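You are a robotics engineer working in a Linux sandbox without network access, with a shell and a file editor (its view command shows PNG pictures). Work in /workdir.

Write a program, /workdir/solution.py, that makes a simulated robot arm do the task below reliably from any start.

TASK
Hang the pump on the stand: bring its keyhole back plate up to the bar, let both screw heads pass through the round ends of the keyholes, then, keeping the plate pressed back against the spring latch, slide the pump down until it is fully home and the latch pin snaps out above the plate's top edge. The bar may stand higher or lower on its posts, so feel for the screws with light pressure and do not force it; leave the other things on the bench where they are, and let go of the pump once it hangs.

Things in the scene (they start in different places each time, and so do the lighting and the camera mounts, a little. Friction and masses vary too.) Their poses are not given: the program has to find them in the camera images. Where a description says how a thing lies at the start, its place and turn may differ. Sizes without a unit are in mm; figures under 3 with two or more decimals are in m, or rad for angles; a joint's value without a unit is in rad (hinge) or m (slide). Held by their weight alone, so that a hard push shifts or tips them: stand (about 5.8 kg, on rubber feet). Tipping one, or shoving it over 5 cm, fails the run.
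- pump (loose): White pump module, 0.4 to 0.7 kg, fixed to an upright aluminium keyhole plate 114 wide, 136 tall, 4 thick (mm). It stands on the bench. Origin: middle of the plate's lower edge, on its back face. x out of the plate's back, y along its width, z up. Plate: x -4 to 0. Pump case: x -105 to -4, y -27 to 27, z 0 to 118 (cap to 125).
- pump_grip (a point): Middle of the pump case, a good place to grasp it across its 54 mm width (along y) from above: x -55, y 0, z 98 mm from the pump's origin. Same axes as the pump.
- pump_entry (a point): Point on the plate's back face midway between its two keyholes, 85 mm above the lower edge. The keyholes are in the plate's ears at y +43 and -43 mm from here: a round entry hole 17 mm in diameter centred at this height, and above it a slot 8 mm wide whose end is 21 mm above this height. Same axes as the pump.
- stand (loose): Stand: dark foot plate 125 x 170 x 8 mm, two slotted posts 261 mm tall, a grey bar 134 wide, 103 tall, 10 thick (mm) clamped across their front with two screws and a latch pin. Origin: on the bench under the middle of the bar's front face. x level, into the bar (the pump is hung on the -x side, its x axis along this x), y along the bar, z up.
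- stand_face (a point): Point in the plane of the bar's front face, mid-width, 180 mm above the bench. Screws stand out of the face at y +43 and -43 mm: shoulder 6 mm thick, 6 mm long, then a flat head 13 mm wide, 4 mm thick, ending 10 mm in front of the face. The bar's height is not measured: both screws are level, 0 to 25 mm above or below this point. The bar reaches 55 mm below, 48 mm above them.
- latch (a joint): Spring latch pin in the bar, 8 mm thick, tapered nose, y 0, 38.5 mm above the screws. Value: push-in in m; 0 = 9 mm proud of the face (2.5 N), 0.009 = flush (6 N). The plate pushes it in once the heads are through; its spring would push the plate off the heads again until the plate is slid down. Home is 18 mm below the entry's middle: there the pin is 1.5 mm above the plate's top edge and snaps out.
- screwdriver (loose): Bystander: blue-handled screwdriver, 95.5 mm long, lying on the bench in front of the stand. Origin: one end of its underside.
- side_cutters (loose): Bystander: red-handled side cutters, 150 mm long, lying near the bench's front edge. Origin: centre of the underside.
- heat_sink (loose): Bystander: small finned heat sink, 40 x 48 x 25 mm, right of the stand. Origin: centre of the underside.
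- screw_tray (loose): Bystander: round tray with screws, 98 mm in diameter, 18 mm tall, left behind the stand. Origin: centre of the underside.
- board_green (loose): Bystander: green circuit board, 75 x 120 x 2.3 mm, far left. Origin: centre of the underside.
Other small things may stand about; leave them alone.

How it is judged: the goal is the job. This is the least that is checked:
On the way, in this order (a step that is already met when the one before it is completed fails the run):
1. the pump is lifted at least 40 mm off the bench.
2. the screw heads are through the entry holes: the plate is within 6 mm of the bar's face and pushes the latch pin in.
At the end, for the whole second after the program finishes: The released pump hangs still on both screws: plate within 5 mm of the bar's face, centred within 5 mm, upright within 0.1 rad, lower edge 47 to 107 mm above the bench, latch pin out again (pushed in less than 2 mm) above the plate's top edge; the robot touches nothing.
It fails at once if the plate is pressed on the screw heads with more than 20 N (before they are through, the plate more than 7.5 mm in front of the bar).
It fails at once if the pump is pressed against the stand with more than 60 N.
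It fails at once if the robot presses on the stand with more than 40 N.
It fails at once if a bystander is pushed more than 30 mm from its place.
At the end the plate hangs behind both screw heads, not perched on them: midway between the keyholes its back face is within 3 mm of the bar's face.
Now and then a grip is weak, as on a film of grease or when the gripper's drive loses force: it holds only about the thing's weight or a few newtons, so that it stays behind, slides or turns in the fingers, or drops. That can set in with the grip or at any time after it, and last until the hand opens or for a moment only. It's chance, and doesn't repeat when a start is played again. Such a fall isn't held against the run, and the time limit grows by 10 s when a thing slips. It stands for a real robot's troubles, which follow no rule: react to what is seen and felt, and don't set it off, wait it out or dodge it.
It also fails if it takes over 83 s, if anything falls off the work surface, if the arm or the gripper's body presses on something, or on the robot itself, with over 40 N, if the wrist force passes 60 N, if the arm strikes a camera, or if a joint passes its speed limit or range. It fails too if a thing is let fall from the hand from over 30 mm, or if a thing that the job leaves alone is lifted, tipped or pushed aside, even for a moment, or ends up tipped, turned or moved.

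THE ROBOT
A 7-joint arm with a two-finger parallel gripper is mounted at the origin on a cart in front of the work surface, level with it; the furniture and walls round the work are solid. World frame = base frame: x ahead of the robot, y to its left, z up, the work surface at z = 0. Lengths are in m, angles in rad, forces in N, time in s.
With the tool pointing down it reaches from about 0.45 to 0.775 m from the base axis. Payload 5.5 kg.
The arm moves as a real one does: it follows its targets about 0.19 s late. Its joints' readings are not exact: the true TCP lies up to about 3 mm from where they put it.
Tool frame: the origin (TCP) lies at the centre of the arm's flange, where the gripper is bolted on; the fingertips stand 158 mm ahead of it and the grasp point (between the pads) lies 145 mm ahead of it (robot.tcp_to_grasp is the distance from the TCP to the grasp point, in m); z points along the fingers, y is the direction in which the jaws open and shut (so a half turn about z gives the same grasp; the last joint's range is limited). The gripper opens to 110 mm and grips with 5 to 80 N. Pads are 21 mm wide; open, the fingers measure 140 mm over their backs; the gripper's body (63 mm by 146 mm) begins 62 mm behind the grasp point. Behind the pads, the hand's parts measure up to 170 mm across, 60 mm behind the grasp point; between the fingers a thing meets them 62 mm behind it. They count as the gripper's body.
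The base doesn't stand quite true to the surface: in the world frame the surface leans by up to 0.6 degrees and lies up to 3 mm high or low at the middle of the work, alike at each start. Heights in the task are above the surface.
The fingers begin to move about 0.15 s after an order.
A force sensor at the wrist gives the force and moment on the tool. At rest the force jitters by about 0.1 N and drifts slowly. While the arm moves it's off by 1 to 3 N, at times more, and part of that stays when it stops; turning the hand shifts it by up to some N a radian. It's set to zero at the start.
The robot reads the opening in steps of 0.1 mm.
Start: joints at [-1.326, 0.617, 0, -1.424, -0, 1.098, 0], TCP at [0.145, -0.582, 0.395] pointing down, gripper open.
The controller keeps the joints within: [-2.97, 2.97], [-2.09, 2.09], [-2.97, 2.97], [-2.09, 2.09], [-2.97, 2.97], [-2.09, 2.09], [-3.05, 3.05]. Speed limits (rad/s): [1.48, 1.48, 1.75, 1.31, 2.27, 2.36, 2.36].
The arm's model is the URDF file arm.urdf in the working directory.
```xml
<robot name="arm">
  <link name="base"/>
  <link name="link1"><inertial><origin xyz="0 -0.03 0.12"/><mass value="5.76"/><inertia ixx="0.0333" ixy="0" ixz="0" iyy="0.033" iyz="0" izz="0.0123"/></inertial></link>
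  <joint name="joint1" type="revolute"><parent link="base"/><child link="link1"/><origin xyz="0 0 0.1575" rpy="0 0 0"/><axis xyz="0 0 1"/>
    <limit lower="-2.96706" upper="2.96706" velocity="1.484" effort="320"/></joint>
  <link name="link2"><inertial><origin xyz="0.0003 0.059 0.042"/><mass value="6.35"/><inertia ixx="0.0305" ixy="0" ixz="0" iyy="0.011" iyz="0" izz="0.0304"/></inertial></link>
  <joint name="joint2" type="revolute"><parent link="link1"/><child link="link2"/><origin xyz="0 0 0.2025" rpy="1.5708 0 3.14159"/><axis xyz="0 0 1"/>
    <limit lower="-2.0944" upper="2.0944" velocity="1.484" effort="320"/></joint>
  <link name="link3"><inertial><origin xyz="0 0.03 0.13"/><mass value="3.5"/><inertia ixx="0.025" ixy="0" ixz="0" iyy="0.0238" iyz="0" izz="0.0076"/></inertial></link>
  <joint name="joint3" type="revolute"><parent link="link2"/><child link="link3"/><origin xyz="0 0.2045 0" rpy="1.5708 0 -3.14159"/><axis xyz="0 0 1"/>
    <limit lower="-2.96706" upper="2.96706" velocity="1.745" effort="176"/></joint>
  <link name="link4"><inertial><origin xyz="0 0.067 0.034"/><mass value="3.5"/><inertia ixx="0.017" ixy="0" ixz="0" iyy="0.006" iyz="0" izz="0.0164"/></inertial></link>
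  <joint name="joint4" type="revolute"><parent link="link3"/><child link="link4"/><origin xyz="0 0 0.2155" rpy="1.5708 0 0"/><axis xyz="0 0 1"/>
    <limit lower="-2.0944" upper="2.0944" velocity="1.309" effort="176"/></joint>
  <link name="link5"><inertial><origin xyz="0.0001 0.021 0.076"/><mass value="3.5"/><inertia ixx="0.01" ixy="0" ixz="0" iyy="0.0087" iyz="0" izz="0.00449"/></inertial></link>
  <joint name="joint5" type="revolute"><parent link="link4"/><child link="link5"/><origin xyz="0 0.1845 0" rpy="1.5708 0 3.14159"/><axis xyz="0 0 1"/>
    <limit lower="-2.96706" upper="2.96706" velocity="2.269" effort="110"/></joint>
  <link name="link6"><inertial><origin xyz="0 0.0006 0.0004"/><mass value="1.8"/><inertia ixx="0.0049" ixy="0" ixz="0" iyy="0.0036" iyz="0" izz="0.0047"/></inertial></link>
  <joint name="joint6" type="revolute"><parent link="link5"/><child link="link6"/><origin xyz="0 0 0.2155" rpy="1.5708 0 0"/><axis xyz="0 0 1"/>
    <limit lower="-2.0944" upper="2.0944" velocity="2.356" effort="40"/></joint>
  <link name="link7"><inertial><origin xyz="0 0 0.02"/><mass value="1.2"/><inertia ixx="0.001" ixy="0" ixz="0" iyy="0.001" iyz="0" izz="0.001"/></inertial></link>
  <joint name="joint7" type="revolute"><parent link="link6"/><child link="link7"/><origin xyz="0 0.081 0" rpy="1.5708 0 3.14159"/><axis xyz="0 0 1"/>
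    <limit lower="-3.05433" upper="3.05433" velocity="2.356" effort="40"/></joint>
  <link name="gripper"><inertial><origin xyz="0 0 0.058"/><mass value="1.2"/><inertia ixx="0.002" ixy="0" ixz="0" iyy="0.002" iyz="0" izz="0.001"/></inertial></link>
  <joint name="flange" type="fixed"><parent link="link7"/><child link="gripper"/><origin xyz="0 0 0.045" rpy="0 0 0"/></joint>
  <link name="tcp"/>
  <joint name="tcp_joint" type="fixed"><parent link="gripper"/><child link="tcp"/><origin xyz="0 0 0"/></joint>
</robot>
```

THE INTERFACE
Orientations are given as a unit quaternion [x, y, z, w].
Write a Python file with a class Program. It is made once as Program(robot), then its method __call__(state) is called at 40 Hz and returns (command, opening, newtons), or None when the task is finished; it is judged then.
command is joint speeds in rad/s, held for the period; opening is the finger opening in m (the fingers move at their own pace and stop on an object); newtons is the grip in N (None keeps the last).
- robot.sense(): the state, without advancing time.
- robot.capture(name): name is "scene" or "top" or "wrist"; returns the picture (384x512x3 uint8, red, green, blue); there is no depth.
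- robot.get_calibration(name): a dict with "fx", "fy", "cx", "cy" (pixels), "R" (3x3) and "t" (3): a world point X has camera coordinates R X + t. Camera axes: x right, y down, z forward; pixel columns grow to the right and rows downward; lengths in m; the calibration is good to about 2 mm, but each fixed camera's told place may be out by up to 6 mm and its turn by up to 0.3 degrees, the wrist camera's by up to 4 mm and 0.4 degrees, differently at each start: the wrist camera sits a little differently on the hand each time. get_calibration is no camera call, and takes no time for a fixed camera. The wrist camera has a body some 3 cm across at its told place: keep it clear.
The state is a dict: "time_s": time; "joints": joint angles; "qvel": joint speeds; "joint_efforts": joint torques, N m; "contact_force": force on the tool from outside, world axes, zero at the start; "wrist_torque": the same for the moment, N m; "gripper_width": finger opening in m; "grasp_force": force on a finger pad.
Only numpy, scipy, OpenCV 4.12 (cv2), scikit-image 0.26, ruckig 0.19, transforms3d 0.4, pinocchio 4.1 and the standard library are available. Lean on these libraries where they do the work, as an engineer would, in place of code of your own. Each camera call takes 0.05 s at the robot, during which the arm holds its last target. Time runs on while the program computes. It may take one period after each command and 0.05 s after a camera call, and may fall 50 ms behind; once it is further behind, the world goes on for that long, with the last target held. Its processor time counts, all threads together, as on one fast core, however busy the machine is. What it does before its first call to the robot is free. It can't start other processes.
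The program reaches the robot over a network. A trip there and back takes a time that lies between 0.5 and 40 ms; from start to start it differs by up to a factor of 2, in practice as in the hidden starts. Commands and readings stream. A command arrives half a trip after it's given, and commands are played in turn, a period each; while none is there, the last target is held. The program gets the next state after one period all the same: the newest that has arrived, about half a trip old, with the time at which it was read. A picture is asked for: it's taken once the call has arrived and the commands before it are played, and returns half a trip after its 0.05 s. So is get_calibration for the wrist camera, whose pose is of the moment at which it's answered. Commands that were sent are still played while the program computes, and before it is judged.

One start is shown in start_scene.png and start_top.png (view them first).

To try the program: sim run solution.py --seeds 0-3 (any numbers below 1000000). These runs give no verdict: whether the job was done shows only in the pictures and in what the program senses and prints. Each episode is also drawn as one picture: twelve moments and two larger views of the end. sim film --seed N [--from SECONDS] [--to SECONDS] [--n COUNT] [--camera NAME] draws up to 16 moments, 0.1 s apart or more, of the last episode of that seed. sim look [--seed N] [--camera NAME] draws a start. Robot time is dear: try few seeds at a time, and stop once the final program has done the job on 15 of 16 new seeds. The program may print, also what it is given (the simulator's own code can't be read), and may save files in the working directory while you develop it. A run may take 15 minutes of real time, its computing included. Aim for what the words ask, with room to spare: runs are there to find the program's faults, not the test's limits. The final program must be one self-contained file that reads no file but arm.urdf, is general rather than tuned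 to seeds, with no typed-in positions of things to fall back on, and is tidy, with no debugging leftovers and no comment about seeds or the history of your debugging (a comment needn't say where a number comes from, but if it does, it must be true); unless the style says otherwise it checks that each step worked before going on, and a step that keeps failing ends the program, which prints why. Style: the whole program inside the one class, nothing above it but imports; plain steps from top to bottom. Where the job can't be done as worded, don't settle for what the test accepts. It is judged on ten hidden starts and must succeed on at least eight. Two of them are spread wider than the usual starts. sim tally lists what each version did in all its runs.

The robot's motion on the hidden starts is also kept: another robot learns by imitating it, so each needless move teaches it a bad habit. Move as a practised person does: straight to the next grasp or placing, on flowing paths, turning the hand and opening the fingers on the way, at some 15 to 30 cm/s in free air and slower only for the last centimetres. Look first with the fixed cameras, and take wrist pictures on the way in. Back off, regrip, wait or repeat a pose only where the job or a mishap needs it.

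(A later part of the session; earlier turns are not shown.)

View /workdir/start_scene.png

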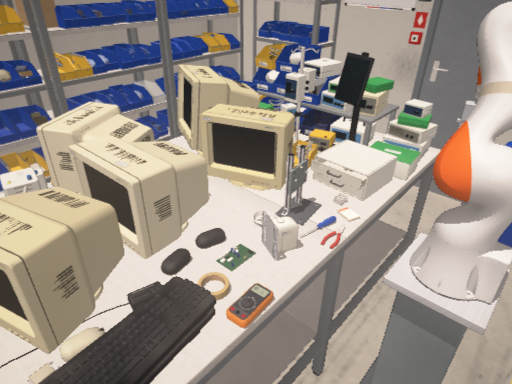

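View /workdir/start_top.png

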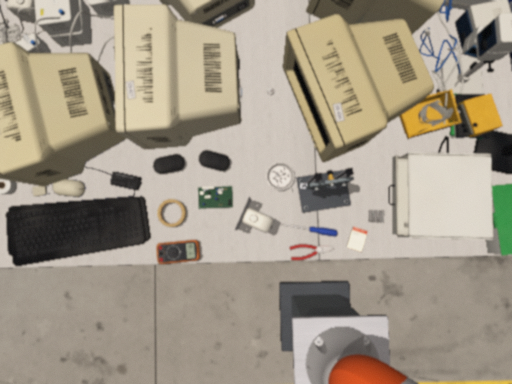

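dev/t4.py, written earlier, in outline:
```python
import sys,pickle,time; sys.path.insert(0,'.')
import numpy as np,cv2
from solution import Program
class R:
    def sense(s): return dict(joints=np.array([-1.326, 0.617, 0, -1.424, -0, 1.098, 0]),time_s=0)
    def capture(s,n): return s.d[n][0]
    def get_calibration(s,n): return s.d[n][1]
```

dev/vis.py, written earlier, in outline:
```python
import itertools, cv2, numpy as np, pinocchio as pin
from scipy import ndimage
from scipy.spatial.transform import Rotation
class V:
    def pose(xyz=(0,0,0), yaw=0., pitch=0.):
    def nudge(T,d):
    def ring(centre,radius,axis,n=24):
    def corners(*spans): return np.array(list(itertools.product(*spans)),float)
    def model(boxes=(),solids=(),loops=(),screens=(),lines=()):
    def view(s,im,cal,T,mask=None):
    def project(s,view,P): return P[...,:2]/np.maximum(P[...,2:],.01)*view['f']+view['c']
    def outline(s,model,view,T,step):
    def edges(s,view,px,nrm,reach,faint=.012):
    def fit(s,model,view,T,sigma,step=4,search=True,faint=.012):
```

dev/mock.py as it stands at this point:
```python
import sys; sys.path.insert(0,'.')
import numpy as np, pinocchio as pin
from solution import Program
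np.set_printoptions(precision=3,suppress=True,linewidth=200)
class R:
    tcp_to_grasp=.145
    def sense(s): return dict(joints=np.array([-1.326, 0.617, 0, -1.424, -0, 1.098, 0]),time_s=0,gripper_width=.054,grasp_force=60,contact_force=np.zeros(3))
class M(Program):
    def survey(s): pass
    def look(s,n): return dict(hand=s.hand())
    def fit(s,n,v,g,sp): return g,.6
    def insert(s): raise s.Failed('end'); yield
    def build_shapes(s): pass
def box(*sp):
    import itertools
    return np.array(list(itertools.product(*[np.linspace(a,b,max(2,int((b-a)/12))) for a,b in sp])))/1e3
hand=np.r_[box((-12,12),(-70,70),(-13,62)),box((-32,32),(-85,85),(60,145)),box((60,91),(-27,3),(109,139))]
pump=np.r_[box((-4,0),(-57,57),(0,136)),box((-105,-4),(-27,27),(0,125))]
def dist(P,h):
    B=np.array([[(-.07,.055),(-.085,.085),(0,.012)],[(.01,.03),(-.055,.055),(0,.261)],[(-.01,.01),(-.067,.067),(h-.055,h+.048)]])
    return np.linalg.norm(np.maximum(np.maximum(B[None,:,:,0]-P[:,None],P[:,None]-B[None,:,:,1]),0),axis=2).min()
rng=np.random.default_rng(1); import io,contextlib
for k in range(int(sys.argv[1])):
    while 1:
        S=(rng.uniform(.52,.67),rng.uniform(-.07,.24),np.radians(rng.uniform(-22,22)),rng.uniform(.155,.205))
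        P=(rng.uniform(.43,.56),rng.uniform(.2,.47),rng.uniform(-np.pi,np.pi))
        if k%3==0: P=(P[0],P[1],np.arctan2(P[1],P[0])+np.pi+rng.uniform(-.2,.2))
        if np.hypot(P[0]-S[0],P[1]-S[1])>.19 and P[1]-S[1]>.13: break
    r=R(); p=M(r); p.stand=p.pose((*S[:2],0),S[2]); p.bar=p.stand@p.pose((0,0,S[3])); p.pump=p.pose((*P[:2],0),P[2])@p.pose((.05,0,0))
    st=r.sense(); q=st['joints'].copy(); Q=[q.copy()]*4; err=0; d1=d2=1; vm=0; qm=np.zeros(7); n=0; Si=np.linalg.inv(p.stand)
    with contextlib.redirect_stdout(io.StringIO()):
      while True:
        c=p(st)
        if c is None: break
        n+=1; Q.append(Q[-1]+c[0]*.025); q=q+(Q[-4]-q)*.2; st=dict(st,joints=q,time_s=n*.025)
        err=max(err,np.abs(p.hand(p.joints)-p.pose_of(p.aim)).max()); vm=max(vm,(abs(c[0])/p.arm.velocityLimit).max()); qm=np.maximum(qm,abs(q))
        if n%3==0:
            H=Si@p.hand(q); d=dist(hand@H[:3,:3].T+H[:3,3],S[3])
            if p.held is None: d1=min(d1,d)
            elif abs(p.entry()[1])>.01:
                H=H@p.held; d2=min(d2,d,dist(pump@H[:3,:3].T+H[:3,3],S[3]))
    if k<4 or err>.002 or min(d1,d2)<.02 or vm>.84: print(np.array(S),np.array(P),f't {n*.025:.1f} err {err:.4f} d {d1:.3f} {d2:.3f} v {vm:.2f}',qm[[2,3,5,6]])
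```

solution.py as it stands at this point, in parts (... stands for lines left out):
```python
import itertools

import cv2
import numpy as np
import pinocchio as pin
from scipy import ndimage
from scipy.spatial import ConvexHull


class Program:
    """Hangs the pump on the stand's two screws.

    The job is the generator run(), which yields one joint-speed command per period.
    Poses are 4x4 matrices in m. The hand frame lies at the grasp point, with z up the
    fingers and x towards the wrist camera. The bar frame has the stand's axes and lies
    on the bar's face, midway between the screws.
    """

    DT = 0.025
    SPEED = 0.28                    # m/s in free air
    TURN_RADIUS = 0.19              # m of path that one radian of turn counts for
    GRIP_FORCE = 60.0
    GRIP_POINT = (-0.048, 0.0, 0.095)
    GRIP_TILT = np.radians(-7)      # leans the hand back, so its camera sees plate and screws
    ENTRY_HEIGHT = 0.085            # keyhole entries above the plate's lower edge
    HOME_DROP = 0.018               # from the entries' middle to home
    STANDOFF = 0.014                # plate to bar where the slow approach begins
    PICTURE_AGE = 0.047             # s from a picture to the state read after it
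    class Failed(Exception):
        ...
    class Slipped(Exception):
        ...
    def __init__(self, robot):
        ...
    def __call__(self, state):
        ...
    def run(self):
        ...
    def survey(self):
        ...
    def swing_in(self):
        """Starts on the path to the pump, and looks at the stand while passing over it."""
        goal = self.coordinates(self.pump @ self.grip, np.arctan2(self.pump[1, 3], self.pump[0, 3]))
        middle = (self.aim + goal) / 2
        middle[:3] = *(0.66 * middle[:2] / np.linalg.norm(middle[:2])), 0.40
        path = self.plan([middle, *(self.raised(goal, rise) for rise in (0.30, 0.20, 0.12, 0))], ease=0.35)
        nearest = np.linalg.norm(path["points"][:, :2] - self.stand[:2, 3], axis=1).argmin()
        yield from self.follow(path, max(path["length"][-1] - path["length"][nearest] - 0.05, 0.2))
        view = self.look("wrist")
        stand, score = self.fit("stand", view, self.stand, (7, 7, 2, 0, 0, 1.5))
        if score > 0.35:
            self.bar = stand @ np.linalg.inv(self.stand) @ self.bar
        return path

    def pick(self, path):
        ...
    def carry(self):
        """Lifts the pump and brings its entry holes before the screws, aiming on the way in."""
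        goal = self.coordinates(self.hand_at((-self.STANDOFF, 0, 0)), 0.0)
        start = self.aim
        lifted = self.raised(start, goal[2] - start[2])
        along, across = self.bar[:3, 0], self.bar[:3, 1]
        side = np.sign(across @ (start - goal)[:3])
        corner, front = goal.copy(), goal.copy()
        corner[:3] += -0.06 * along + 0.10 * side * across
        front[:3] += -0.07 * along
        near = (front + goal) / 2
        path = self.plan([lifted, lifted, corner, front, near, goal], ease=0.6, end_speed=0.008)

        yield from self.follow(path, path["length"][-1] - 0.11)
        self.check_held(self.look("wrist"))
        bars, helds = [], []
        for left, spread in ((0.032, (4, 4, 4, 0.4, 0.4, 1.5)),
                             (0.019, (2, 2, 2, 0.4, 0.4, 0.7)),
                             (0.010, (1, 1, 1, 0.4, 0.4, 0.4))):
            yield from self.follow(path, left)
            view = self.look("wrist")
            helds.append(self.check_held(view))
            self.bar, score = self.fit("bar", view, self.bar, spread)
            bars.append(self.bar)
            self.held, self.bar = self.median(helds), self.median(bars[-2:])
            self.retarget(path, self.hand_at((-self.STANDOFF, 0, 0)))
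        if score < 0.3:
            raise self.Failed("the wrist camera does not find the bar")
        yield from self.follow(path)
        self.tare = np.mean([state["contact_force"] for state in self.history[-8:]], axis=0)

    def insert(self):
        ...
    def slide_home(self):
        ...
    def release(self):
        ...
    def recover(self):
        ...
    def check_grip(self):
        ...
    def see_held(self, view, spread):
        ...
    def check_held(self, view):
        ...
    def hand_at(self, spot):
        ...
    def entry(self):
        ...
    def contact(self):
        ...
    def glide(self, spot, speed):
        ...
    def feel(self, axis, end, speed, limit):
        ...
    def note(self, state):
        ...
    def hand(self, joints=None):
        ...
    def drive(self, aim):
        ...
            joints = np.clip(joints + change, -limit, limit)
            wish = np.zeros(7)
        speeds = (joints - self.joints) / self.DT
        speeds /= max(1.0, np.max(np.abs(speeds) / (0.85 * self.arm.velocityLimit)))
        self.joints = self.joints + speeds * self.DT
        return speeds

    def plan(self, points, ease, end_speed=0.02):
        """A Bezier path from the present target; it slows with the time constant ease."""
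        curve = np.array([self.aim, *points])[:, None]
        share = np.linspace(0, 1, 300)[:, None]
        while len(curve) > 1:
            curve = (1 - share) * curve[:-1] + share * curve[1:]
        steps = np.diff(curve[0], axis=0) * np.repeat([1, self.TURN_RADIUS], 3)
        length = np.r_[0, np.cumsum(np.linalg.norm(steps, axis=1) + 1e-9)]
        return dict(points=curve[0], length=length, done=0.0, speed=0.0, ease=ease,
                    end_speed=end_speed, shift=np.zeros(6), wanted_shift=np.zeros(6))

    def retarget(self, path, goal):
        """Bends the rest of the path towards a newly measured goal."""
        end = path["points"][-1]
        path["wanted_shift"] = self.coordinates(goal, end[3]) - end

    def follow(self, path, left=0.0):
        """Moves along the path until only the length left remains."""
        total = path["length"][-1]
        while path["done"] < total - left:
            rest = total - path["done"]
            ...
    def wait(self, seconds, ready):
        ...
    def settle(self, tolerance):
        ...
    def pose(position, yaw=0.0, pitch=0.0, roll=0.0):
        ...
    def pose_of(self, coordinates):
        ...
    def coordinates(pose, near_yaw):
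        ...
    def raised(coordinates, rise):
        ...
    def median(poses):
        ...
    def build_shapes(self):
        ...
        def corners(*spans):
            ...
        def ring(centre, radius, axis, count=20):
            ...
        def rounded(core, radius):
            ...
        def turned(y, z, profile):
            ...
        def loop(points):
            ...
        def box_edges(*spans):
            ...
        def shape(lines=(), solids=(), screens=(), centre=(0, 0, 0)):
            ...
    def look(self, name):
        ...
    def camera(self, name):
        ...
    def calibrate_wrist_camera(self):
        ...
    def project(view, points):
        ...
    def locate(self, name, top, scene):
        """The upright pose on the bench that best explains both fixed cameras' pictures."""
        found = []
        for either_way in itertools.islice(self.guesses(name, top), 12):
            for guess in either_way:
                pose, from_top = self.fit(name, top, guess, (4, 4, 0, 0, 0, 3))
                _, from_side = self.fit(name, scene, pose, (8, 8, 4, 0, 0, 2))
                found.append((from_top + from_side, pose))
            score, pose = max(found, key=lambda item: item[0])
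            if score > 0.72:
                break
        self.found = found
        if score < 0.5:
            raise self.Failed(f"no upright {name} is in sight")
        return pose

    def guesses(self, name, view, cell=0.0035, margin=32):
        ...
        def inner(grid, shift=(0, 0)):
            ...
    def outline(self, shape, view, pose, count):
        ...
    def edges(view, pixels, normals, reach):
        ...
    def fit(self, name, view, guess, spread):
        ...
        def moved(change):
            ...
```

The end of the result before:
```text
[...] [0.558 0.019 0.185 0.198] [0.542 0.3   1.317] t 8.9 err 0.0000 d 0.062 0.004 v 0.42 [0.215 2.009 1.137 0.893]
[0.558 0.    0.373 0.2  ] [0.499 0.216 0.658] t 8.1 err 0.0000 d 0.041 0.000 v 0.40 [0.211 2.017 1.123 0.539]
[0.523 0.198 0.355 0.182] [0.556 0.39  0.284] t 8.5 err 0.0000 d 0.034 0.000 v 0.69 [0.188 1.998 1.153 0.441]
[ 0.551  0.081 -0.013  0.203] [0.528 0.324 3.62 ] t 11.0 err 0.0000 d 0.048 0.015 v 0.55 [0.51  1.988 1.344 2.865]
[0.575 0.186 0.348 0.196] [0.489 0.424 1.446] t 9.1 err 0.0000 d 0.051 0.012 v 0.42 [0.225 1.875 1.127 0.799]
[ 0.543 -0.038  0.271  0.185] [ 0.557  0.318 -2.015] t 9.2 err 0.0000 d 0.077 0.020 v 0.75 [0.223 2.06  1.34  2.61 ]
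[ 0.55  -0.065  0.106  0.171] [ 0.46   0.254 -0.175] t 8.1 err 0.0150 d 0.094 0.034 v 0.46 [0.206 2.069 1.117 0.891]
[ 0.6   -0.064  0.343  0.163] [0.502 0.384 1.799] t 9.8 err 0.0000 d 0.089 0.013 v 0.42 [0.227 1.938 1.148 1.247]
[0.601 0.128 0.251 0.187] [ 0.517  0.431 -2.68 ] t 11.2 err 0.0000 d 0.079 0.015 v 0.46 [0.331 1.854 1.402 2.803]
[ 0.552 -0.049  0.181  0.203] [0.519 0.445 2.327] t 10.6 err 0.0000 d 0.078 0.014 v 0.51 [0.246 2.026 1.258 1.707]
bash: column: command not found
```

```bash
cd /workdir; cat > dev/ed.py <<'E'
s=open('solution.py').read()
def rep(a,b):
    global s
    assert a in s,a
    s=s.replace(a,b); open('solution.py','w').write(s)
def between(a,b,new):
    global s
    i=s.index(a); j=s.index(b,i); s=s[:i]+new+s[j:]; open('solution.py','w').write(s)
E
python - <<'E'
import sys; sys.path.insert(0,'dev')
from ed import *
between("    def plan(","    def retarget(",'''    def plan(self, points, ease, end_speed=0.02):
        """A spline from the present target, guided by points; it slows with the time constant ease."""
        degree = min(2, len(points))
        knots = np.r_[[0] * degree, np.linspace(0, 1, len(points) + 2 - degree), [1] * degree]
        curve = BSpline(knots, np.array([self.aim, *points]), degree)(np.linspace(0, 1, 200))
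        # Where the wrist would come too near the shoulder for the elbow, the path bulges out.
        wrist = curve[:, :3] + Rotation.from_euler("ZYX", curve[:, 3:]).apply((0, 0, 0.271)) - (0, 0, 0.36)
        radius = np.linalg.norm(wrist[:, :2], axis=1)
        lack = np.sqrt(np.maximum(0.424 ** 2 - wrist[:, 2] ** 2, 0)) - radius
        curve[:, :2] += wrist[:, :2] * (np.maximum(lack, 0) / radius)[:, None]
        steps = np.diff(curve, axis=0) * np.repeat([1, self.TURN_RADIUS], 3)
        length = np.r_[0, np.cumsum(np.linalg.norm(steps, axis=1) + 1e-9)]
        return dict(points=curve, length=length, done=0.0, speed=0.0, ease=ease,
                    end_speed=end_speed, shift=np.zeros(6), wanted_shift=np.zeros(6))

''')
rep("from scipy.spatial import ConvexHull\n","from scipy.interpolate import BSpline\nfrom scipy.spatial import ConvexHull\nfrom scipy.spatial.transform import Rotation\n")
rep("TURN_RADIUS = 0.19","TURN_RADIUS = 0.16")
rep("*(0.66 * middle[:2] / np.linalg.norm(middle[:2])), 0.40","*(0.60 * middle[:2] / np.linalg.norm(middle[:2])), 0.35")
rep("(0.30, 0.20, 0.12, 0)","(0.27, 0.06, 0)")
between("        start = self.aim\n        lifted","        yield from self.follow(path, path[\"length\"][-1] - 0.11)",'''        lifted = self.raised(self.aim, goal[2] - self.aim[2])
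        lifted[3] += 0.25 * (goal[3] - lifted[3])
        aside = self.bar[:3, 1] @ (lifted - goal)[:3]
        turned, front, near = (goal + np.r_[self.bar[:3, :3] @ offset, 0, 0, 0] for offset in (
            (-0.055, np.clip(0.8 * aside, -0.19, 0.19), 0), (-0.04, 0.04 * np.sign(aside), 0), (-0.025, 0, 0)))
        path = self.plan([lifted, turned, front, near, goal], ease=0.6, end_speed=0.008)

''')
E
sed -i 's/min(d1,d2)<.02/min(d1,d2)<.014/' dev/mock.py; OMP_NUM_THREADS=1 python dev/mock.py 200;  OMP_NUM_THREADS=1 python dev/t4.py | awk '{print $1,$3,$4,$11,$13,$15,$22,$24,$26,$NF}' | paste - - -
```

```text
[ 0.602 -0.061  0.195  0.182] [0.473 0.413 3.841] t 11.4 err 0.0000 d 0.074 0.030 v 0.49 [0.566 1.98  1.432 2.916]
[ 0.54   0.055 -0.228  0.168] [ 0.528  0.276 -0.093] t 8.1 err 0.0000 d 0.066 0.029 v 0.65 [0.162 2.001 1.16  0.788]
[ 0.597 -0.034  0.095  0.194] [ 0.51   0.448 -2.893] t 11.2 err 0.0000 d 0.071 0.031 v 0.51 [0.366 1.934 1.484 2.69 ]
[ 0.599  0.072 -0.336  0.187] [0.541 0.36  3.865] t 9.2 err 0.0000 d 0.080 0.029 v 0.66 [0.436 1.784 1.459 2.907]
[0.523 0.083 0.362 0.169] [0.527 0.32  3.848] t 9.5 err 0.0059 d 0.081 0.014 v 0.85 [0.391 2.056 1.41  2.894]
[0.523 0.024 0.383 0.168] [0.54  0.364 1.923] t 9.7 err 0.0000 d 0.077 0.000 v 0.56 [0.247 2.056 1.257 1.434]
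[ 0.521 -0.004  0.2    0.163] [0.456 0.277 0.687] t 8.4 err 0.0000 d 0.082 0.003 v 0.51 [0.211 2.056 1.126 0.317]
[ 0.558 -0.004  0.332  0.186] [ 0.488  0.217 -0.807] t 8.3 err 0.0018 d 0.081 0.031 v 0.85 [0.23  2.055 1.169 1.455]
[0.523 0.198 0.355 0.182] [0.556 0.39  0.284] t 8.8 err 0.0000 d 0.035 0.011 v 0.69 [0.169 2.008 1.208 0.423]
[ 0.542 -0.049  0.139  0.201] [0.533 0.206 3.515] t 9.2 err 0.0062 d 0.079 0.030 v 0.85 [0.548 2.056 1.372 2.98 ]
[ 0.543 -0.038  0.271  0.185] [ 0.557  0.318 -2.015] t 9.4 err 0.0013 d 0.072 0.018 v 0.85 [0.265 2.056 1.416 2.608]
[ 0.532 -0.066  0.072  0.165] [ 0.534  0.207 -1.739] t 8.6 err 0.0004 d 0.077 0.021 v 0.85 [0.284 2.056 1.295 2.255]
0 1.0 0.5 0.77 0.30 0 0.98 0.66 0 0.33	1 0.6 -0.7 0.95 0.57 1 0.97 0.66 0 0.29	2 0.0 0.2 0.78 0.30 0 0.94 0.56 0 0.29
3 1.2 -0.3 0.91 0.46 3 0.93 0.59 0 0.31	4 1.4 -1.0 0.86 0.45 4 0.93 0.57 0 0.34	5 3.1 1.6 0.97 0.43 3 0.86 0.53 0 0.32
6 0.4 -0.0 0.91 0.53 2 0.84 0.56 0 0.31	7 1.6 0.5 0.74 0.47 3 0.94 0.61 0 0.32	8 1.3 -0.4 0.87 0.49 0 0.87 0.55 0 0.30
9 1.3 -1.2 0.86 0.45 0 0.92 0.65 0 0.29	10 0.4 -0.3 0.87 0.45 0 0.85 0.52 0 0.30	11 0.5 -0.1 0.72 0.50 1 1.00 0.62 0 0.30
12 8.8 0.6 0.95 0.51 3 0.84 0.56 0 0.31	13 1.3 1.4 0.81 0.42 0 1.00 0.66 0 0.35	14 1.4 -1.1 0.80 0.48 1 1.00 0.63 0 0.29
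15 0.4 0.2 0.87 0.47 1 0.94 0.63 0 0.29	16 1.9 1.6 0.98 0.47 1 0.92 0.62 0 0.29	17 12.2 -3.3 0.84 0.60 1 1.00 0.64 0 0.29
18 0.4 -0.4 1.04 0.54 4 0.80 0.52 0 0.35	19 2.2 -1.2 0.77 0.41 4 0.92 0.58 0 0.33	20 1.1 -0.3 0.55 0.49 0 0.91 0.63 0 0.58
21 1.4 1.2 0.90 0.42 2 0.84 0.56 0 0.31	22 1.7 -1.6 0.93 0.62 0 0.79 0.58 0 0.29	23 1.9 1.4 0.67 0.48 1 0.86 0.53 0 0.57
24 0.6 0.2 0.90 0.51 1 0.93 0.66 0 0.28	25 4.8 3.5 0.68 0.44 0 0.87 0.56 0 0.60	26 6.3 0.9 0.82 0.47 0 0.95 0.61 0 0.30
27 0.9 1.0 0.94 0.49 0 0.79 0.55 0 0.30	28 2.9 -3.0 0.76 0.49 1 0.88 0.55 0 0.28	29 9.8 -5.0 0.72 0.53 8 0.90 0.62 0 0.40
30 0.4 0.2 0.67 0.48 0 0.86 0.57 0 0.58	31 0.2 -0.1 0.88 0.53 0 0.91 0.57 0 0.29	32 0.4 1.3 0.83 0.40 2 0.92 0.57 0 0.32
33 2.3 -0.4 0.68 0.43 3 0.82 0.55 0 0.60	34 1.2 -1.0 0.96 0.47 1 0.94 0.62 0 0.29	35 0.3 -0.1 0.90 0.42 0 0.93 0.63 0 0.29
36 0.5 -0.8 0.84 0.59 1 0.97 0.60 0 0.29	37 1.4 -1.2 0.90 0.45 2 0.79 0.54 0 0.31	38 1.9 1.7 0.84 0.49 2 0.88 0.62 0 0.31
39 0.2 -0.3 0.96 0.55 1 0.93 0.64 0 0.29	40 2.6 2.6 0.88 0.39 0 0.95 0.58 0 0.31	41 0.9 0.9 1.02 0.42 0 0.95 0.62 0 0.29
42 13.2 10.3 0.72 0.47 1 0.93 0.64 0 0.29	43 0.4 0.2 1.00 0.56 0 0.80 0.56 0 0.28	44 0.6 -0.3 0.86 0.38 0 0.94 0.59 0 0.29
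45 4.2 -1.2 0.55 0.40 0 0.93 0.58 0 0.57	46 0.2 -0.0 0.82 0.46 1 0.86 0.54 0 0.28	47 8.1 -0.5 0.96 0.48 0 0.95 0.61 0 0.28
48 0.5 0.1 0.88 0.55 1 0.85 0.53 0 0.29	49 0.8 0.3 0.79 0.41 1 0.89 0.63 0 0.29	50 1.5 -1.5 0.75 0.46 0 0.81 0.56 0 0.28
51 0.9 0.1 0.85 0.47 6 0.89 0.57 0 0.36	52 4.4 4.4 0.71 0.46 0 0.98 0.61 0 0.56	53 1.3 1.3 0.80 0.59 0 0.88 0.59 0 0.28
54 0.3 0.1 0.84 0.45 1 0.92 0.63 0 0.29	55 1.3 1.1 0.96 0.52 1 0.93 0.58 0 0.29	56 2.1 1.7 0.78 0.35 0 0.92 0.61 0 0.30
57 0.1 -0.2 1.02 0.54 0 0.87 0.60 0 0.28	58 0.5 -0.3 0.76 0.42 0 0.85 0.55 0 0.28	59 0.7 0.6 0.99 0.65 1 0.87 0.55 0 0.29
```

```bash
cd /workdir; sed -i 's/        self.found = found\n//; s/if score < 0.5:/if score < 0.45:/' solution.py; mkdir -p dev/logs; cat > dev/tail.py <<'E'

import pickle, time, os, traceback
Base = Program
class Program(Base):
    def __init__(s, robot):
        s.L=[]; s.F=[]; s.V=[]; s.phase=''; s.tag=os.urandom(2).hex(); s.ended=False
        super().__init__(robot)
    def look(s,n):
        v=super().look(n); v['t']=s.state['time_s']; v['id']=len(s.V); s.V.append({k:a for k,a in v.items() if k!='features'}); return v
    def fit(s,n,v,g,sp):
        t=time.process_time(); T,q=super().fit(n,v,g,sp); s.F.append((v['id'],n,g,T,q,sp))
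        if 'hand' in v:
            d=pin.log6(np.linalg.inv(g)@T); c=s.coordinates(T,0)
            if VERBOSE: print(f"{v['t']:5.2f} #{v['id']} {n:5s} q {q:.2f} d",(d.linear*1e3).round(1),np.degrees(d.angular).round(2),'at',(c[:3]*1e3).round(1),np.degrees(c[3:]).round(2),f'{(time.process_time()-t)*1e3:.0f}ms')
        return T,q
    def stack(s):
        g=s.steps; n=[]
        while g is not None and hasattr(g,'gi_code'): n.append(g.gi_code.co_name); g=g.gi_yieldfrom
        return '/'.join(n[1:])
    def __call__(s,st):
        np.set_printoptions(suppress=True,linewidth=200)
        try: r=super().__call__(st)
        except Exception: traceback.print_exc(); print(traceback.format_exc()); r=None
        on=s.held is not None and hasattr(s,'tare') and hasattr(s,'spot')
        s.L.append(dict(st,aim=s.aim,phase=s.stack(),hand=s.hand(),spot=s.spot.copy() if on else None,entry=s.entry() if on else None,contact=s.contact() if on else None))
        ph=s.stack().split('/')[0]
        if ph!=s.phase: s.phase=ph; s.marks=getattr(s,'marks','')+f" {ph}@{st['time_s']:.1f}"
        if r is None:
            C=np.array([l['contact'] for l in s.L if l['contact'] is not None]+[[0,0,0]])
            print('log',s.tag,s.marks,'peak contact',abs(C).max(0).round(1)); pickle.dump(dict(L=s.L,F=s.F,V=s.V),open(f'dev/logs/{s.tag}.pkl','wb'))
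            return None
        return s.tamper(r)
    def tamper(s,r): return r
E
cat > dev/go.sh <<'E'
#!/bin/bash
# usage: go.sh seeds verbose [extra file]
cd /workdir; (cat solution.py; echo "VERBOSE=${2:-1}"; cat dev/tail.py; [ -n "$3" ] && cat $3) > dev/dbg.py; sim run dev/dbg.py --seeds $1
E
cat > dev/rd.py <<'E'
import sys,pickle; sys.path.insert(0,'dev'); sys.path.insert(0,'.')
from t4 import *
np.set_printoptions(precision=2,suppress=True,linewidth=200)
D=pickle.load(open(f'dev/logs/{sys.argv[1]}.pkl','rb')); p=Program(R())
if sys.argv[2]=='f':
    for l in D['L'][::int(sys.argv[5]) if len(sys.argv)>5 else 2]:
        if float(sys.argv[3])<=l['time_s']<=float(sys.argv[4]):
            if l['spot'] is not None and l['phase'][:3] in('ins','sli'): print(f"{l['time_s']:.2f}",l['phase'],l['spot']*1e3,l['entry']*1e3,l['contact'],l['wrist_torque'],f"{l['gripper_width']*1e3:.1f} {l['grasp_force']:.0f}")
            else: print(f"{l['time_s']:.2f}",l['phase'],l['hand'][:3,3]*1e3,l['contact_force'],l['wrist_torque'],f"{l['gripper_width']*1e3:.1f} {l['grasp_force']:.0f}")
else:
    ids=[int(a) for a in sys.argv[3:]] or range(3,len(D['V'])); k=1 if len(ids)>4 else 2; ims=[]
    for i in ids:
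        v=D['V'][i]; im=draw(p,v,[(f[1],f[3]) for f in D['F'] if f[0]==i],2); im=cv2.resize(im,None,fx=k/2,fy=k/2,interpolation=cv2.INTER_AREA); cv2.putText(im,f"{i} {v['t']:.1f}",(5,20),0,.6,(255,0,0),2); ims.append(im)
    w=4 if k==1 else 2
    while len(ims)%w: ims.append(ims[0]*0)
    cv2.imwrite('dev/a.png',np.vstack([np.hstack(ims[i:i+w]) for i in range(0,len(ims),w)]))
E
chmod +x dev/go.sh; dev/go.sh 0
```

```text
seed 0: ran (14.41 s, 0.26 s of it while the program computed)
  peaks (forces smoothed over 0.04 s; joint_speed as a share of its limit): {'wrist_N': 10.29, 'joint_speed': 0.42}
  printed:
     0.52 #2 pads  q 0.77 d [-1.1 -1.9  1.3] [0. 0. 0.] at [-1.1 -1.9  1.3] [ 0. -0.  0.] 6ms
     4.02 #3 stand q 0.45 d [-1.4 -2.4 -2.3] [ 0.   -0.   -0.12] at [581.  127.4  -2.3] [-14.31   0.     0.  ] 6ms
     5.22 #4 pump  q 0.50 d [-0.2 -5.6 -2.6] [0.   0.   3.61] at [547.6 358.1  -2.6] [-30.08   0.     0.  ] 20ms
     5.56 #5 pump  q 0.52 d [-0.5 -0.5 -0.9] [0.   0.   0.07] at [547.  358.   -3.5] [-30.01   0.     0.  ] 12ms
     6.73 #6 pump  q 0.57 d [0.6 0.  1.9] [ 0.27 -0.33 -0.08] at [547.5 357.7  -1.7] [-30.09  -0.33   0.27] 12ms
     7.42 #7 pump  q 0.58 d [ 0.   0.5 -0. ] [0.28 0.01 0.01] at [549.8 356.5  63.4] [-26.68  -0.25   0.49] 8ms
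     8.68 #8 pump  q 0.64 d [ 0.   0.3 -0.1] [0.17 0.01 0.01] at [541.2 163.8 110.6] [-14.31   0.04   0.15] 10ms
     8.68 #8 bar   q 0.65 d [-1.6 -0.4  0.9] [ 0.57 -0.31  0.12] at [579.4 127.3 196.7] [-14.2   -0.31   0.57] 16ms
     9.03 #9 pump  q 0.65 d [-0.1  0.1 -0. ] [ 0.08  0.02 -0.02] at [545.3 145.7 110.9] [-14.28  -0.08   0.4 ] 7ms
     9.03 #9 bar   q 0.64 d [-0.1  0.5  0.3] [-0.02 -0.04 -0.03] at [579.4 127.8 197. ] [-14.23  -0.35   0.55] 8ms
     9.38 #10 pump  q 0.64 d [-0.   0.1 -0. ] [ 0.08  0.   -0.02] at [552.9 137.5 111.4] [-14.24  -0.24   0.6 ] 11ms
     9.38 #10 bar   q 0.61 d [0.1 0.1 0.3] [-0.04  0.05 -0.01] at [579.5 127.6 197.1] [-14.22  -0.28   0.52] 16ms
    13.02 #11 pump  q 0.50 d [4.1 0.4 0.5] [ 0.2  -1.76 -0.06] at [584.2 127.5 112.1] [-14.28  -1.95   0.69] 15ms
    Recovering: the pump has moved in the fingers.
    Stopped: slip.
    log 7ca1  swing_in@0.0 pick@3.9 carry@6.7 insert@10.0 @12.9 peak contact [8.3 0.7 1.7]
seed 0 drawn, picture: /workdir/pics/film_4_0.png
1 run
```

```bash
cd /workdir; python dev/rd.py 7ca1 f 9.4 14; python dev/rd.py 7ca1 p 4 9 10 11
```

View /workdir/dev/a.png

```text
9.41 carry/follow [507.5  147.64 204.87] [-0.48 -0.29 -4.78] [ 0.06  0.32 -0.  ] 53.3 60
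9.46 carry/follow [508.39 147.08 204.85] [-0.33 -0.47 -5.21] [ 0.06  0.32 -0.  ] 53.3 60
9.51 carry/follow [509.09 146.66 204.89] [-0.77 -0.03 -5.62] [ 0.08  0.35 -0.  ] 53.3 60
9.56 carry/follow [509.84 146.3  204.93] [-0.4  -0.07 -5.52] [ 0.09  0.35 -0.01] 53.3 60
9.61 carry/follow [510.63 145.96 204.95] [-0.08 -0.33 -4.9 ] [ 0.09  0.35 -0.  ] 53.3 60
9.66 carry/follow [511.44 145.59 204.98] [-0.31 -0.56 -5.2 ] [ 0.07  0.36 -0.  ] 53.3 60
9.71 carry/follow [512.3  145.27 205.01] [-0.67 -0.23 -5.67] [ 0.08  0.35 -0.  ] 53.3 60
9.76 carry/follow [513.15 144.93 205.05] [-0.35 -0.29 -5.38] [ 0.08  0.35 -0.  ] 53.3 60
9.81 carry/follow [513.96 144.64 205.07] [-0.64 -0.35 -5.43] [ 0.08  0.34 -0.01] 53.3 60
9.86 carry/follow [514.69 144.39 205.08] [-0.83 -0.29 -5.43] [ 0.07  0.35 -0.  ] 53.3 60
9.91 carry/follow [515.42 144.16 205.09] [-0.71 -0.   -5.54] [ 0.07  0.34 -0.01] 53.3 60
9.96 carry/follow [516.07 143.98 205.1 ] [-0.74 -0.18 -5.5 ] [ 0.08  0.34 -0.01] 53.3 60
10.01 carry/follow [516.69 143.76 205.14] [-0.78  0.02 -5.63] [ 0.07  0.34 -0.01] 53.3 60
10.06 insert/feel [-13.75   0.     0.  ] [-16.09  -0.09  -0.24] [0.25 0.42 0.22] [ 0.08  0.34 -0.01] 53.3 60
10.11 insert/feel [-13.5   0.    0. ] [-15.56  -0.1   -0.23] [ 0.24 -0.1   0.21] [0.08 0.34 0.01] 53.3 60
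10.16 insert/feel [-13.25   0.     0.  ] [-15.07  -0.11  -0.21] [ 0.1   0.34 -0.01] [ 0.09  0.33 -0.  ] 53.3 60
10.21 insert/feel [-13.   0.   0.] [-14.7   -0.09  -0.23] [0.01 0.11 0.08] [ 0.07  0.34 -0.01] 53.3 60
10.26 insert/feel [-12.75   0.     0.  ] [-14.31  -0.15  -0.21] [-0.15  0.01  0.03] [ 0.09  0.33 -0.  ] 53.3 60
10.31 insert/feel [-12.5   0.    0. ] [-14.01  -0.09  -0.23] [ 0.27 -0.29  0.05] [ 0.09  0.34 -0.  ] 53.3 60
10.36 insert/feel [-12.25   0.     0.  ] [-13.71  -0.09  -0.23] [ 0.29 -0.26  0.22] [0.08 0.34 0.  ] 53.3 60
10.41 insert/feel [-12.   0.   0.] [-13.45  -0.12  -0.24] [-0.08 -0.02  0.26] [0.09 0.35 0.  ] 53.3 60
10.46 insert/feel [-11.75   0.     0.  ] [-13.19  -0.13  -0.26] [0.21 0.02 0.15] [ 0.08  0.34 -0.02] 53.3 60
10.51 insert/feel [-11.5   0.    0. ] [-12.89  -0.1   -0.22] [ 0.26 -0.05  0.26] [0.09 0.34 0.  ] 53.3 60
10.56 insert/feel [-11.25   0.     0.  ] [-12.66  -0.1   -0.22] [0.15 0.03 0.26] [ 0.08  0.35 -0.01] 53.3 60
10.61 insert/feel [-11.   0.   0.] [-12.42  -0.11  -0.22] [ 0.22 -0.24  0.08] [ 0.09  0.35 -0.  ] 53.3 60
10.66 insert/feel [-10.75   0.     0.  ] [-12.14  -0.11  -0.21] [ 0.54 -0.2   0.27] [ 0.09  0.34 -0.01] 53.3 60
10.71 insert/feel [-10.5   0.    0. ] [-11.9   -0.11  -0.22] [ 0.27 -0.15  0.29] [ 0.08  0.34 -0.01] 53.3 60
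10.76 insert/feel [-10.25   0.     0.  ] [-11.64  -0.14  -0.23] [ 0.08 -0.29  0.38] [ 0.08  0.35 -0.01] 53.3 60
10.81 insert/feel [-10.   0.   0.] [-11.41  -0.1   -0.22] [ 0.1  -0.26  0.29] [ 0.08  0.35 -0.01] 53.3 60
10.86 insert/feel [-9.75  0.    0.  ] [-11.17  -0.1   -0.24] [ 0.14 -0.15  0.23] [ 0.09  0.34 -0.01] 53.3 60
10.91 insert/feel [-9.5  0.   0. ] [-10.91  -0.11  -0.23] [ 0.5  -0.04  0.22] [ 0.08  0.35 -0.01] 53.3 60
10.96 insert/feel [-9.25  0.    0.  ] [-10.64  -0.14  -0.23] [0.33 0.05 0.08] [ 0.08  0.35 -0.  ] 53.3 60
11.01 insert/feel [-9.  0.  0.] [-10.42  -0.09  -0.24] [ 0.19 -0.02  0.17] [ 0.08  0.34 -0.01] 53.3 60
11.06 insert/feel [-8.75  0.    0.  ] [-10.18  -0.12  -0.26] [ 0.35 -0.04  0.17] [ 0.09  0.34 -0.  ] 53.3 60
11.11 insert/feel [-8.5  0.   0. ] [-9.9  -0.1  -0.23] [ 0.09 -0.15 -0.02] [ 0.08  0.35 -0.01] 53.3 60
11.16 insert/feel [-8.25  0.    0.  ] [-9.64 -0.13 -0.23] [-0.18  0.03  0.06] [ 0.08  0.35 -0.  ] 53.3 60
11.21 insert/feel [-8.  0.  0.] [-9.38 -0.15 -0.23] [-0.05  0.17 -0.06] [ 0.08  0.35 -0.  ] 53.3 60
11.26 insert/feel [-7.75  0.    0.  ] [-9.16 -0.17 -0.25] [ 0.04 -0.32  0.19] [ 0.08  0.35 -0.01] 53.3 60
11.31 insert/feel [-7.5  0.   0. ] [-8.92 -0.15 -0.24] [-0.99 -0.22  0.01] [ 0.12  0.5  -0.  ] 53.3 60
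11.36 insert/feel [-7.25  0.    0.  ] [-8.72 -0.13 -0.26] [-2.08 -0.11  0.08] [0.17 0.66 0.  ] 53.3 60
11.41 insert/feel [-7.  0.  0.] [-8.58 -0.1  -0.31] [-2.36 -0.3  -0.09] [ 0.19  0.74 -0.01] 53.3 60
11.46 insert/feel [-6.75  0.    0.  ] [-8.32 -0.13 -0.3 ] [-2.39 -0.1   0.09] [0.18 0.76 0.01] 53.3 60
11.51 insert/feel [-6.5  0.   0. ] [-8.09 -0.14 -0.32] [-2.66 -0.01 -0.11] [ 0.19  0.77 -0.01] 53.3 60
11.56 insert/feel [-5.9  0.   0. ] [-7.85 -0.12 -0.33] [-2.9  -0.14  0.33] [ 0.21  0.78 -0.  ] 53.3 60
11.61 insert/feel [-5.3  0.   0. ] [-7.58 -0.15 -0.32] [-3.02 -0.15  0.23] [ 0.2   0.79 -0.  ] 53.3 60
11.66 insert/feel [-4.7  0.   0. ] [-7.35 -0.1  -0.34] [-3.   -0.16  0.49] [0.22 0.83 0.  ] 53.3 60
11.71 insert/feel [-4.1  0.   0. ] [-7.01 -0.1  -0.35] [-3.32 -0.08  0.43] [ 0.22  0.83 -0.01] 53.3 60
11.76 insert/feel [-3.5  0.   0. ] [-6.54 -0.11 -0.32] [-3.27 -0.08  0.36] [0.22 0.87 0.  ] 53.3 60
11.81 insert/feel [-2.9  0.   0. ] [-6.08 -0.11 -0.34] [-3.61 -0.08  0.34] [0.24 0.89 0.01] 53.3 60
11.86 insert/feel [-2.3  0.   0. ] [-5.57 -0.11 -0.36] [-3.89 -0.08  0.46] [0.24 0.92 0.  ] 53.3 60
11.91 insert/feel [-1.7  0.   0. ] [-5.02 -0.09 -0.33] [-3.64  0.04  0.49] [0.25 0.94 0.  ] 53.3 60
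11.96 insert/feel [-1.1  0.   0. ] [-4.45 -0.1  -0.35] [-3.68  0.14  0.18] [ 0.27  0.97 -0.  ] 53.3 60
12.01 insert/feel [-0.95  0.    0.  ] [-3.91 -0.12 -0.41] [-4.18 -0.14 -0.14] [0.28 1.01 0.01] 53.3 60
12.06 insert/feel [-0.8  0.   0. ] [-3.32 -0.12 -0.38] [-4.47  0.38  0.04] [0.29 1.04 0.01] 53.3 60
12.11 insert/feel [-0.65  0.    0.  ] [-2.75 -0.12 -0.39] [-4.42  0.09  0.25] [0.29 1.05 0.  ] 53.3 60
12.16 insert/feel [-0.5  0.   0. ] [-2.32 -0.11 -0.4 ] [-4.66  0.34  0.08] [0.3  1.06 0.01] 53.3 60
12.21 insert/feel [-0.35  0.    0.  ] [-1.96 -0.14 -0.41] [-4.86  0.01  0.45] [0.31 1.09 0.02] 53.3 60
12.26 insert/feel [-0.2  0.   0. ] [-1.68 -0.11 -0.4 ] [-4.92  0.52  0.29] [0.31 1.11 0.01] 53.3 60
12.31 insert/feel [-0.05  0.    0.  ] [-1.44 -0.1  -0.39] [-5.09  0.25  0.35] [0.32 1.12 0.01] 53.3 60
12.36 insert/feel [0.1 0.  0. ] [-1.26 -0.12 -0.43] [-4.99  0.4   0.07] [0.32 1.12 0.  ] 53.3 60
12.41 insert/feel [0.25 0.   0.  ] [-1.09 -0.09 -0.42] [-5.49  0.34  0.26] [0.33 1.13 0.01] 53.3 60
12.46 insert/feel [0.4 0.  0. ] [-0.91 -0.14 -0.41] [-5.52  0.35  0.34] [0.33 1.14 0.01] 53.3 60
12.51 insert/feel [0.55 0.   0.  ] [-0.75 -0.09 -0.4 ] [-5.4   0.55  0.2 ] [0.32 1.15 0.01] 53.3 60
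12.56 insert/feel [0.7 0.  0. ] [-0.61 -0.13 -0.43] [-5.41  0.4   0.38] [0.33 1.16 0.  ] 53.3 60
12.61 insert/feel [0.85 0.   0.  ] [-0.42 -0.12 -0.4 ] [-5.51  0.36  0.46] [0.33 1.16 0.01] 53.3 60
12.66 insert/feel [1. 0. 0.] [-0.3  -0.11 -0.43] [-5.3   0.33  0.62] [0.33 1.18 0.01] 53.3 60
12.71 insert/feel [1.15 0.   0.  ] [-0.15 -0.12 -0.42] [-5.47  0.16  0.39] [0.32 1.19 0.01] 53.3 60
12.76 insert/feel [1.3 0.  0. ] [-0.01 -0.15 -0.42] [-5.6   0.18  0.51] [0.33 1.19 0.01] 53.3 60
12.81 insert/feel [1.45 0.   0.  ] [ 0.13 -0.08 -0.41] [-6.34  0.55  0.97] [0.38 1.36 0.05] 53.3 60
12.86 insert/feel [1.6 0.  0. ] [ 0.22 -0.09 -0.41] [-7.5   0.13  1.35] [0.43 1.58 0.08] 53.3 60
12.91 insert/feel [0.31 0.   0.  ] [ 0.31 -0.12 -0.47] [-8.31  0.    1.62] [0.47 1.77 0.12] 53.3 60
```

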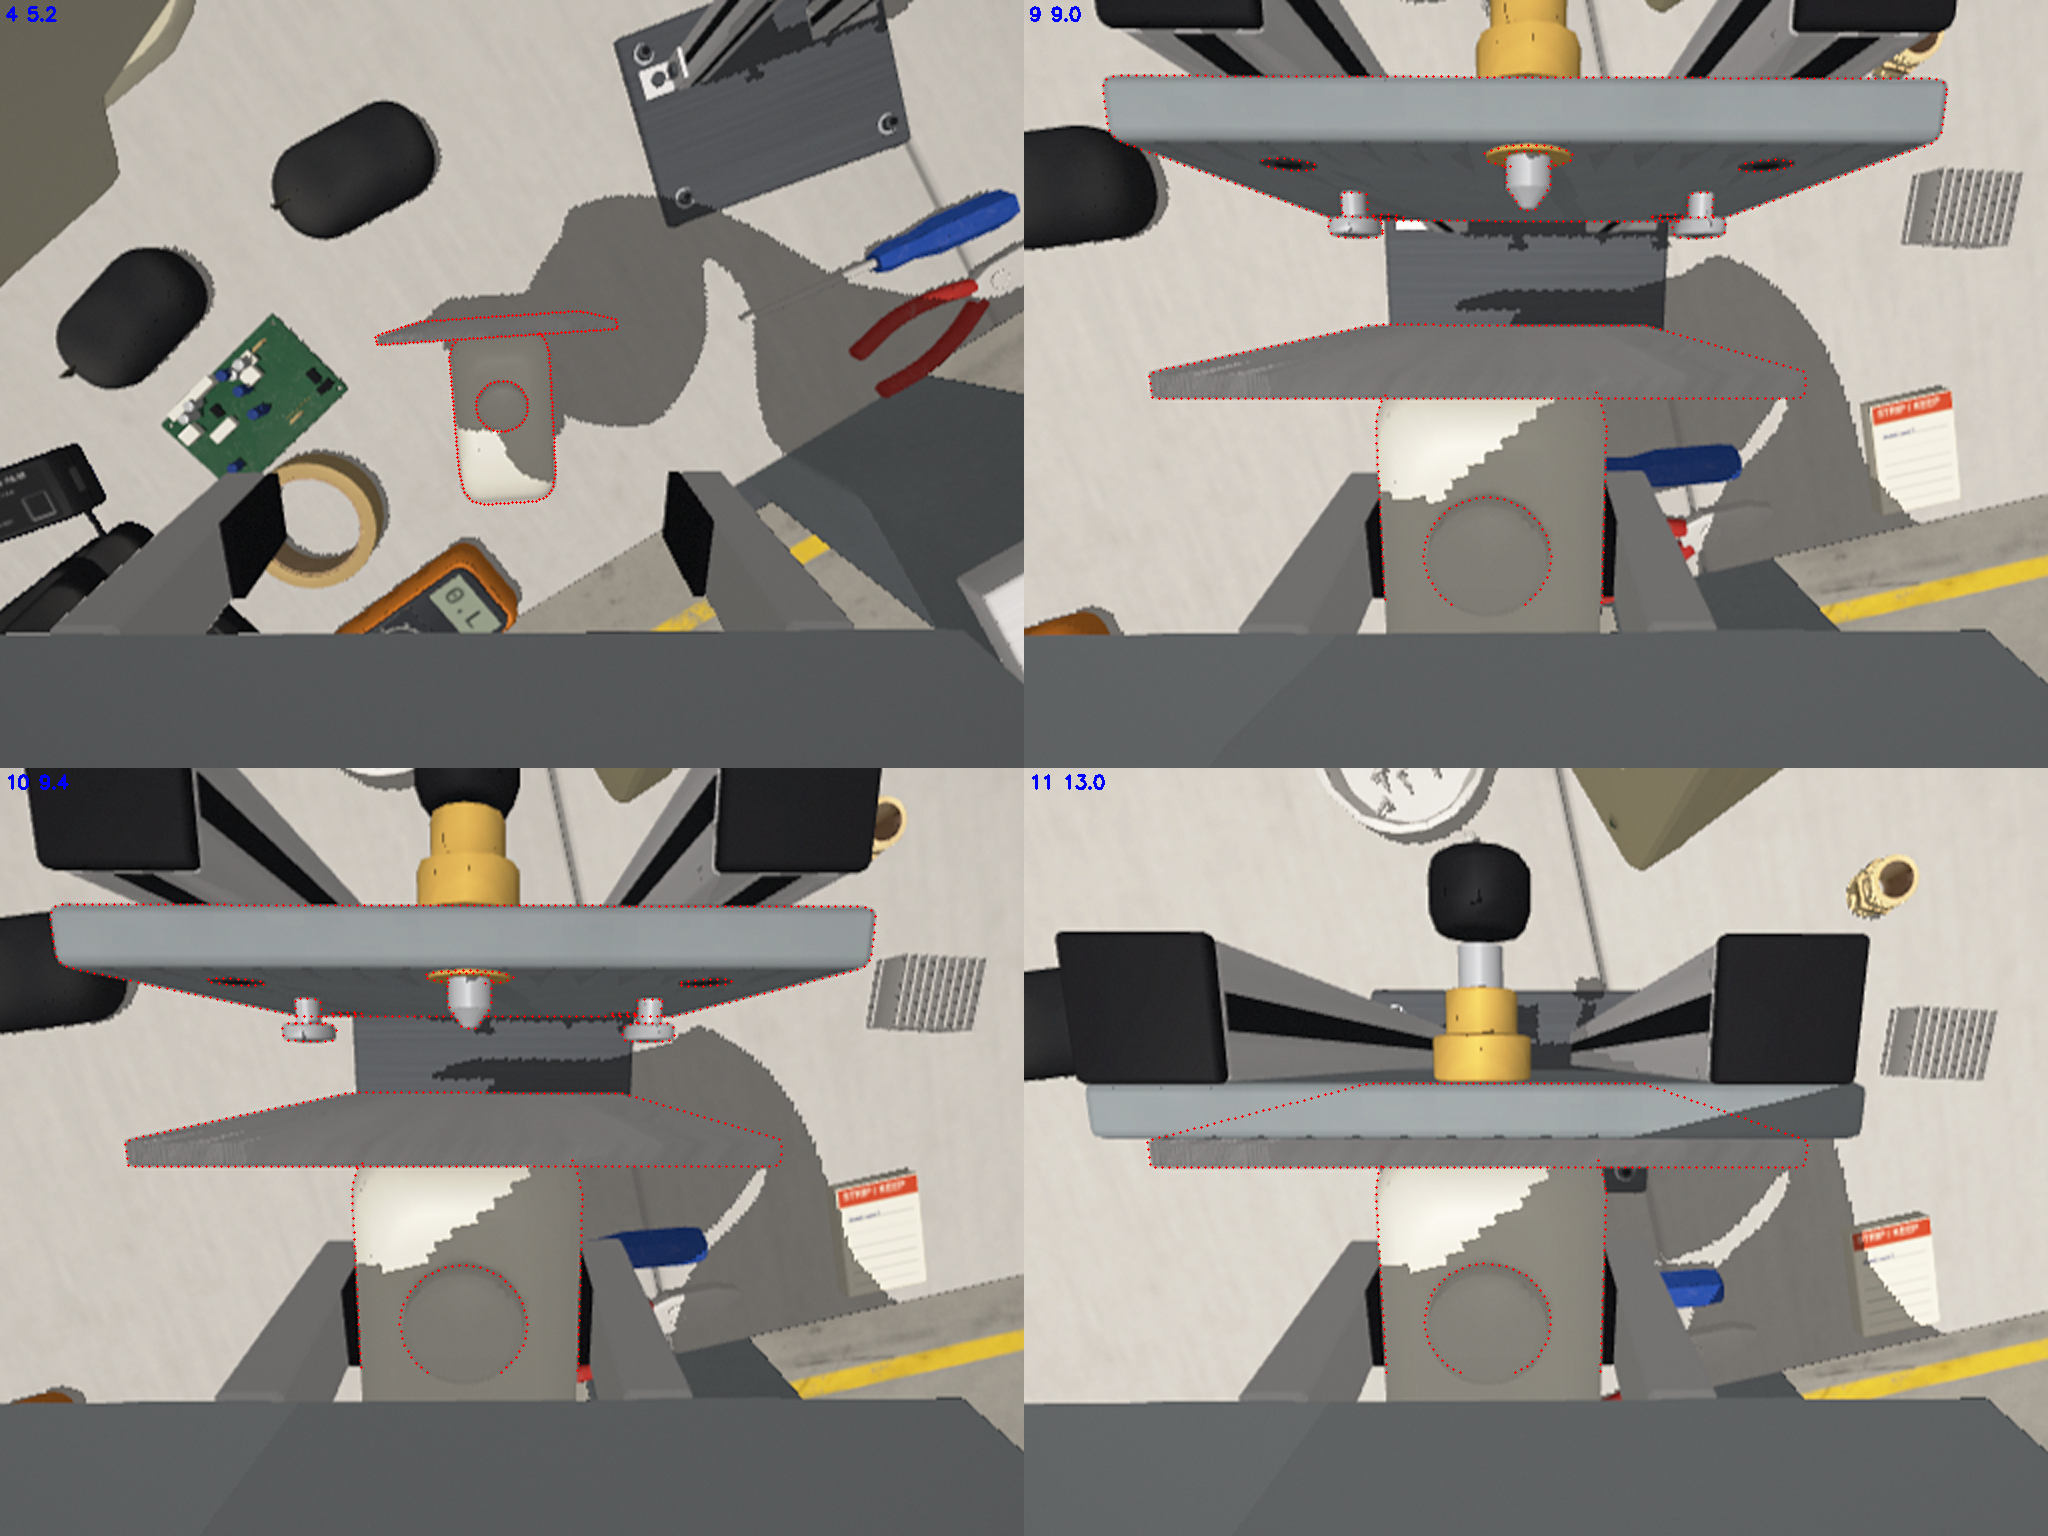

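```bash
cd /workdir; cat > dev/t7.py <<'E'
import sys; sys.argv=['','7ca1','f','0','0']
from rd import *
from vis import V
from scipy.optimize import minimize
a=[l for l in D['L'] if 6.3<l['time_s']<6.5]; b=[l for l in D['L'] if 9.5<l['time_s']<10.5]
def loc(ls): return [np.mean([l['hand'][:3,:3].T@l[k] for l in ls],0) for k in ('contact_force','wrist_torque')]
(f0,t0),(f1,t1)=loc(a),loc(b); F=f1-f0; T=t1-t0; Rr=p.pose((0,0,0),pitch=np.radians(-7))[:3,:3]; F=Rr@F; T=Rr@T; print(F,T,'com x',-48-145*np.sin(np.radians(7))+1e3*T[1]/-F[2])
mix=np.float32([[1/3,1/3,1/3],[1.5,0,-1.5],[-.75,1.5,-.75]])/140
v=D['V'][11]; v['features']=cv2.transform(v['picture'].astype(np.float32),mix); bar=[f[3] for f in D['F'] if f[1]=='bar'][-1]
C=np.linalg.inv(bar)@v['pose']
for u in [(1480,842),(1480,941),(1428,885),(1531,885),(1480,988),(1480,1035)]:
    r=C[:3,:3]@np.r_[(np.array([u[0]-1024,u[1]-768])/2-v['centre'])/v['focal'],1]; print(u,[(C[:3,3]+r*(z-C[2,3])/r[2])*1e3 for z in (.0385,.045)])
best=[]
for x0 in (40,41,42,43):
  for x1 in (51,52,53,54,55,56):
    for r in (7,7.5,8,8.5):
      for bv in (1.5,2.5):
        s=np.concatenate([V.ring([x,0,38.5],q,0) for x,q in ((x0,r-bv),(x0+bv*.3,r-bv*.3),(x0+bv,r),(x1-bv,r),(x1-bv*.3,r-bv*.3),(x1,r-bv))])
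        p.shapes['k']=dict(p.shapes['latch'],solids=[s/1e3]); T,q=p.fit('k',v,bar,(.01,.5,.01,0,0,0)); best.append((round(q,2),x0,x1,r,bv))
print(sorted(best)[-5:])
E
python dev/t7.py
```

```text
0.00 swing_in/follow [ 145.43 -582.14  250.02] [0. 0. 0.] [-0. -0. -0.] 110.5 0
[-0.04  0.21 -5.11] [-0.    0.16 -0.  ] com x -34.720917642508894
(1480, 842) [array([51.12, -0.19, 38.5 ]), array([48.75, -0.71, 45.  ])]
(1480, 941) [array([34.86,  0.07, 38.5 ]), array([33.54, -0.47, 45.  ])]
(1428, 885) [array([44.15,  9.04, 38.5 ]), array([42.22,  7.92, 45.  ])]
(1531, 885) [array([44.22, -9.04, 38.5 ]), array([42.29, -8.99, 45.  ])]
(1480, 988) [array([26.78,  0.2 , 38.5 ]), array([25.98, -0.35, 45.  ])]
(1480, 1035) [array([18.45,  0.33, 38.5 ]), array([18.19, -0.22, 45.  ])]
[(np.float64(0.13), 40, 55, 8, 1.5), (np.float64(0.13), 43, 51, 8, 1.5), (np.float64(0.14), 41, 51, 8.5, 2.5), (np.float64(0.16), 40, 51, 8, 1.5), (np.float64(0.16), 41, 51, 8, 1.5)]
```

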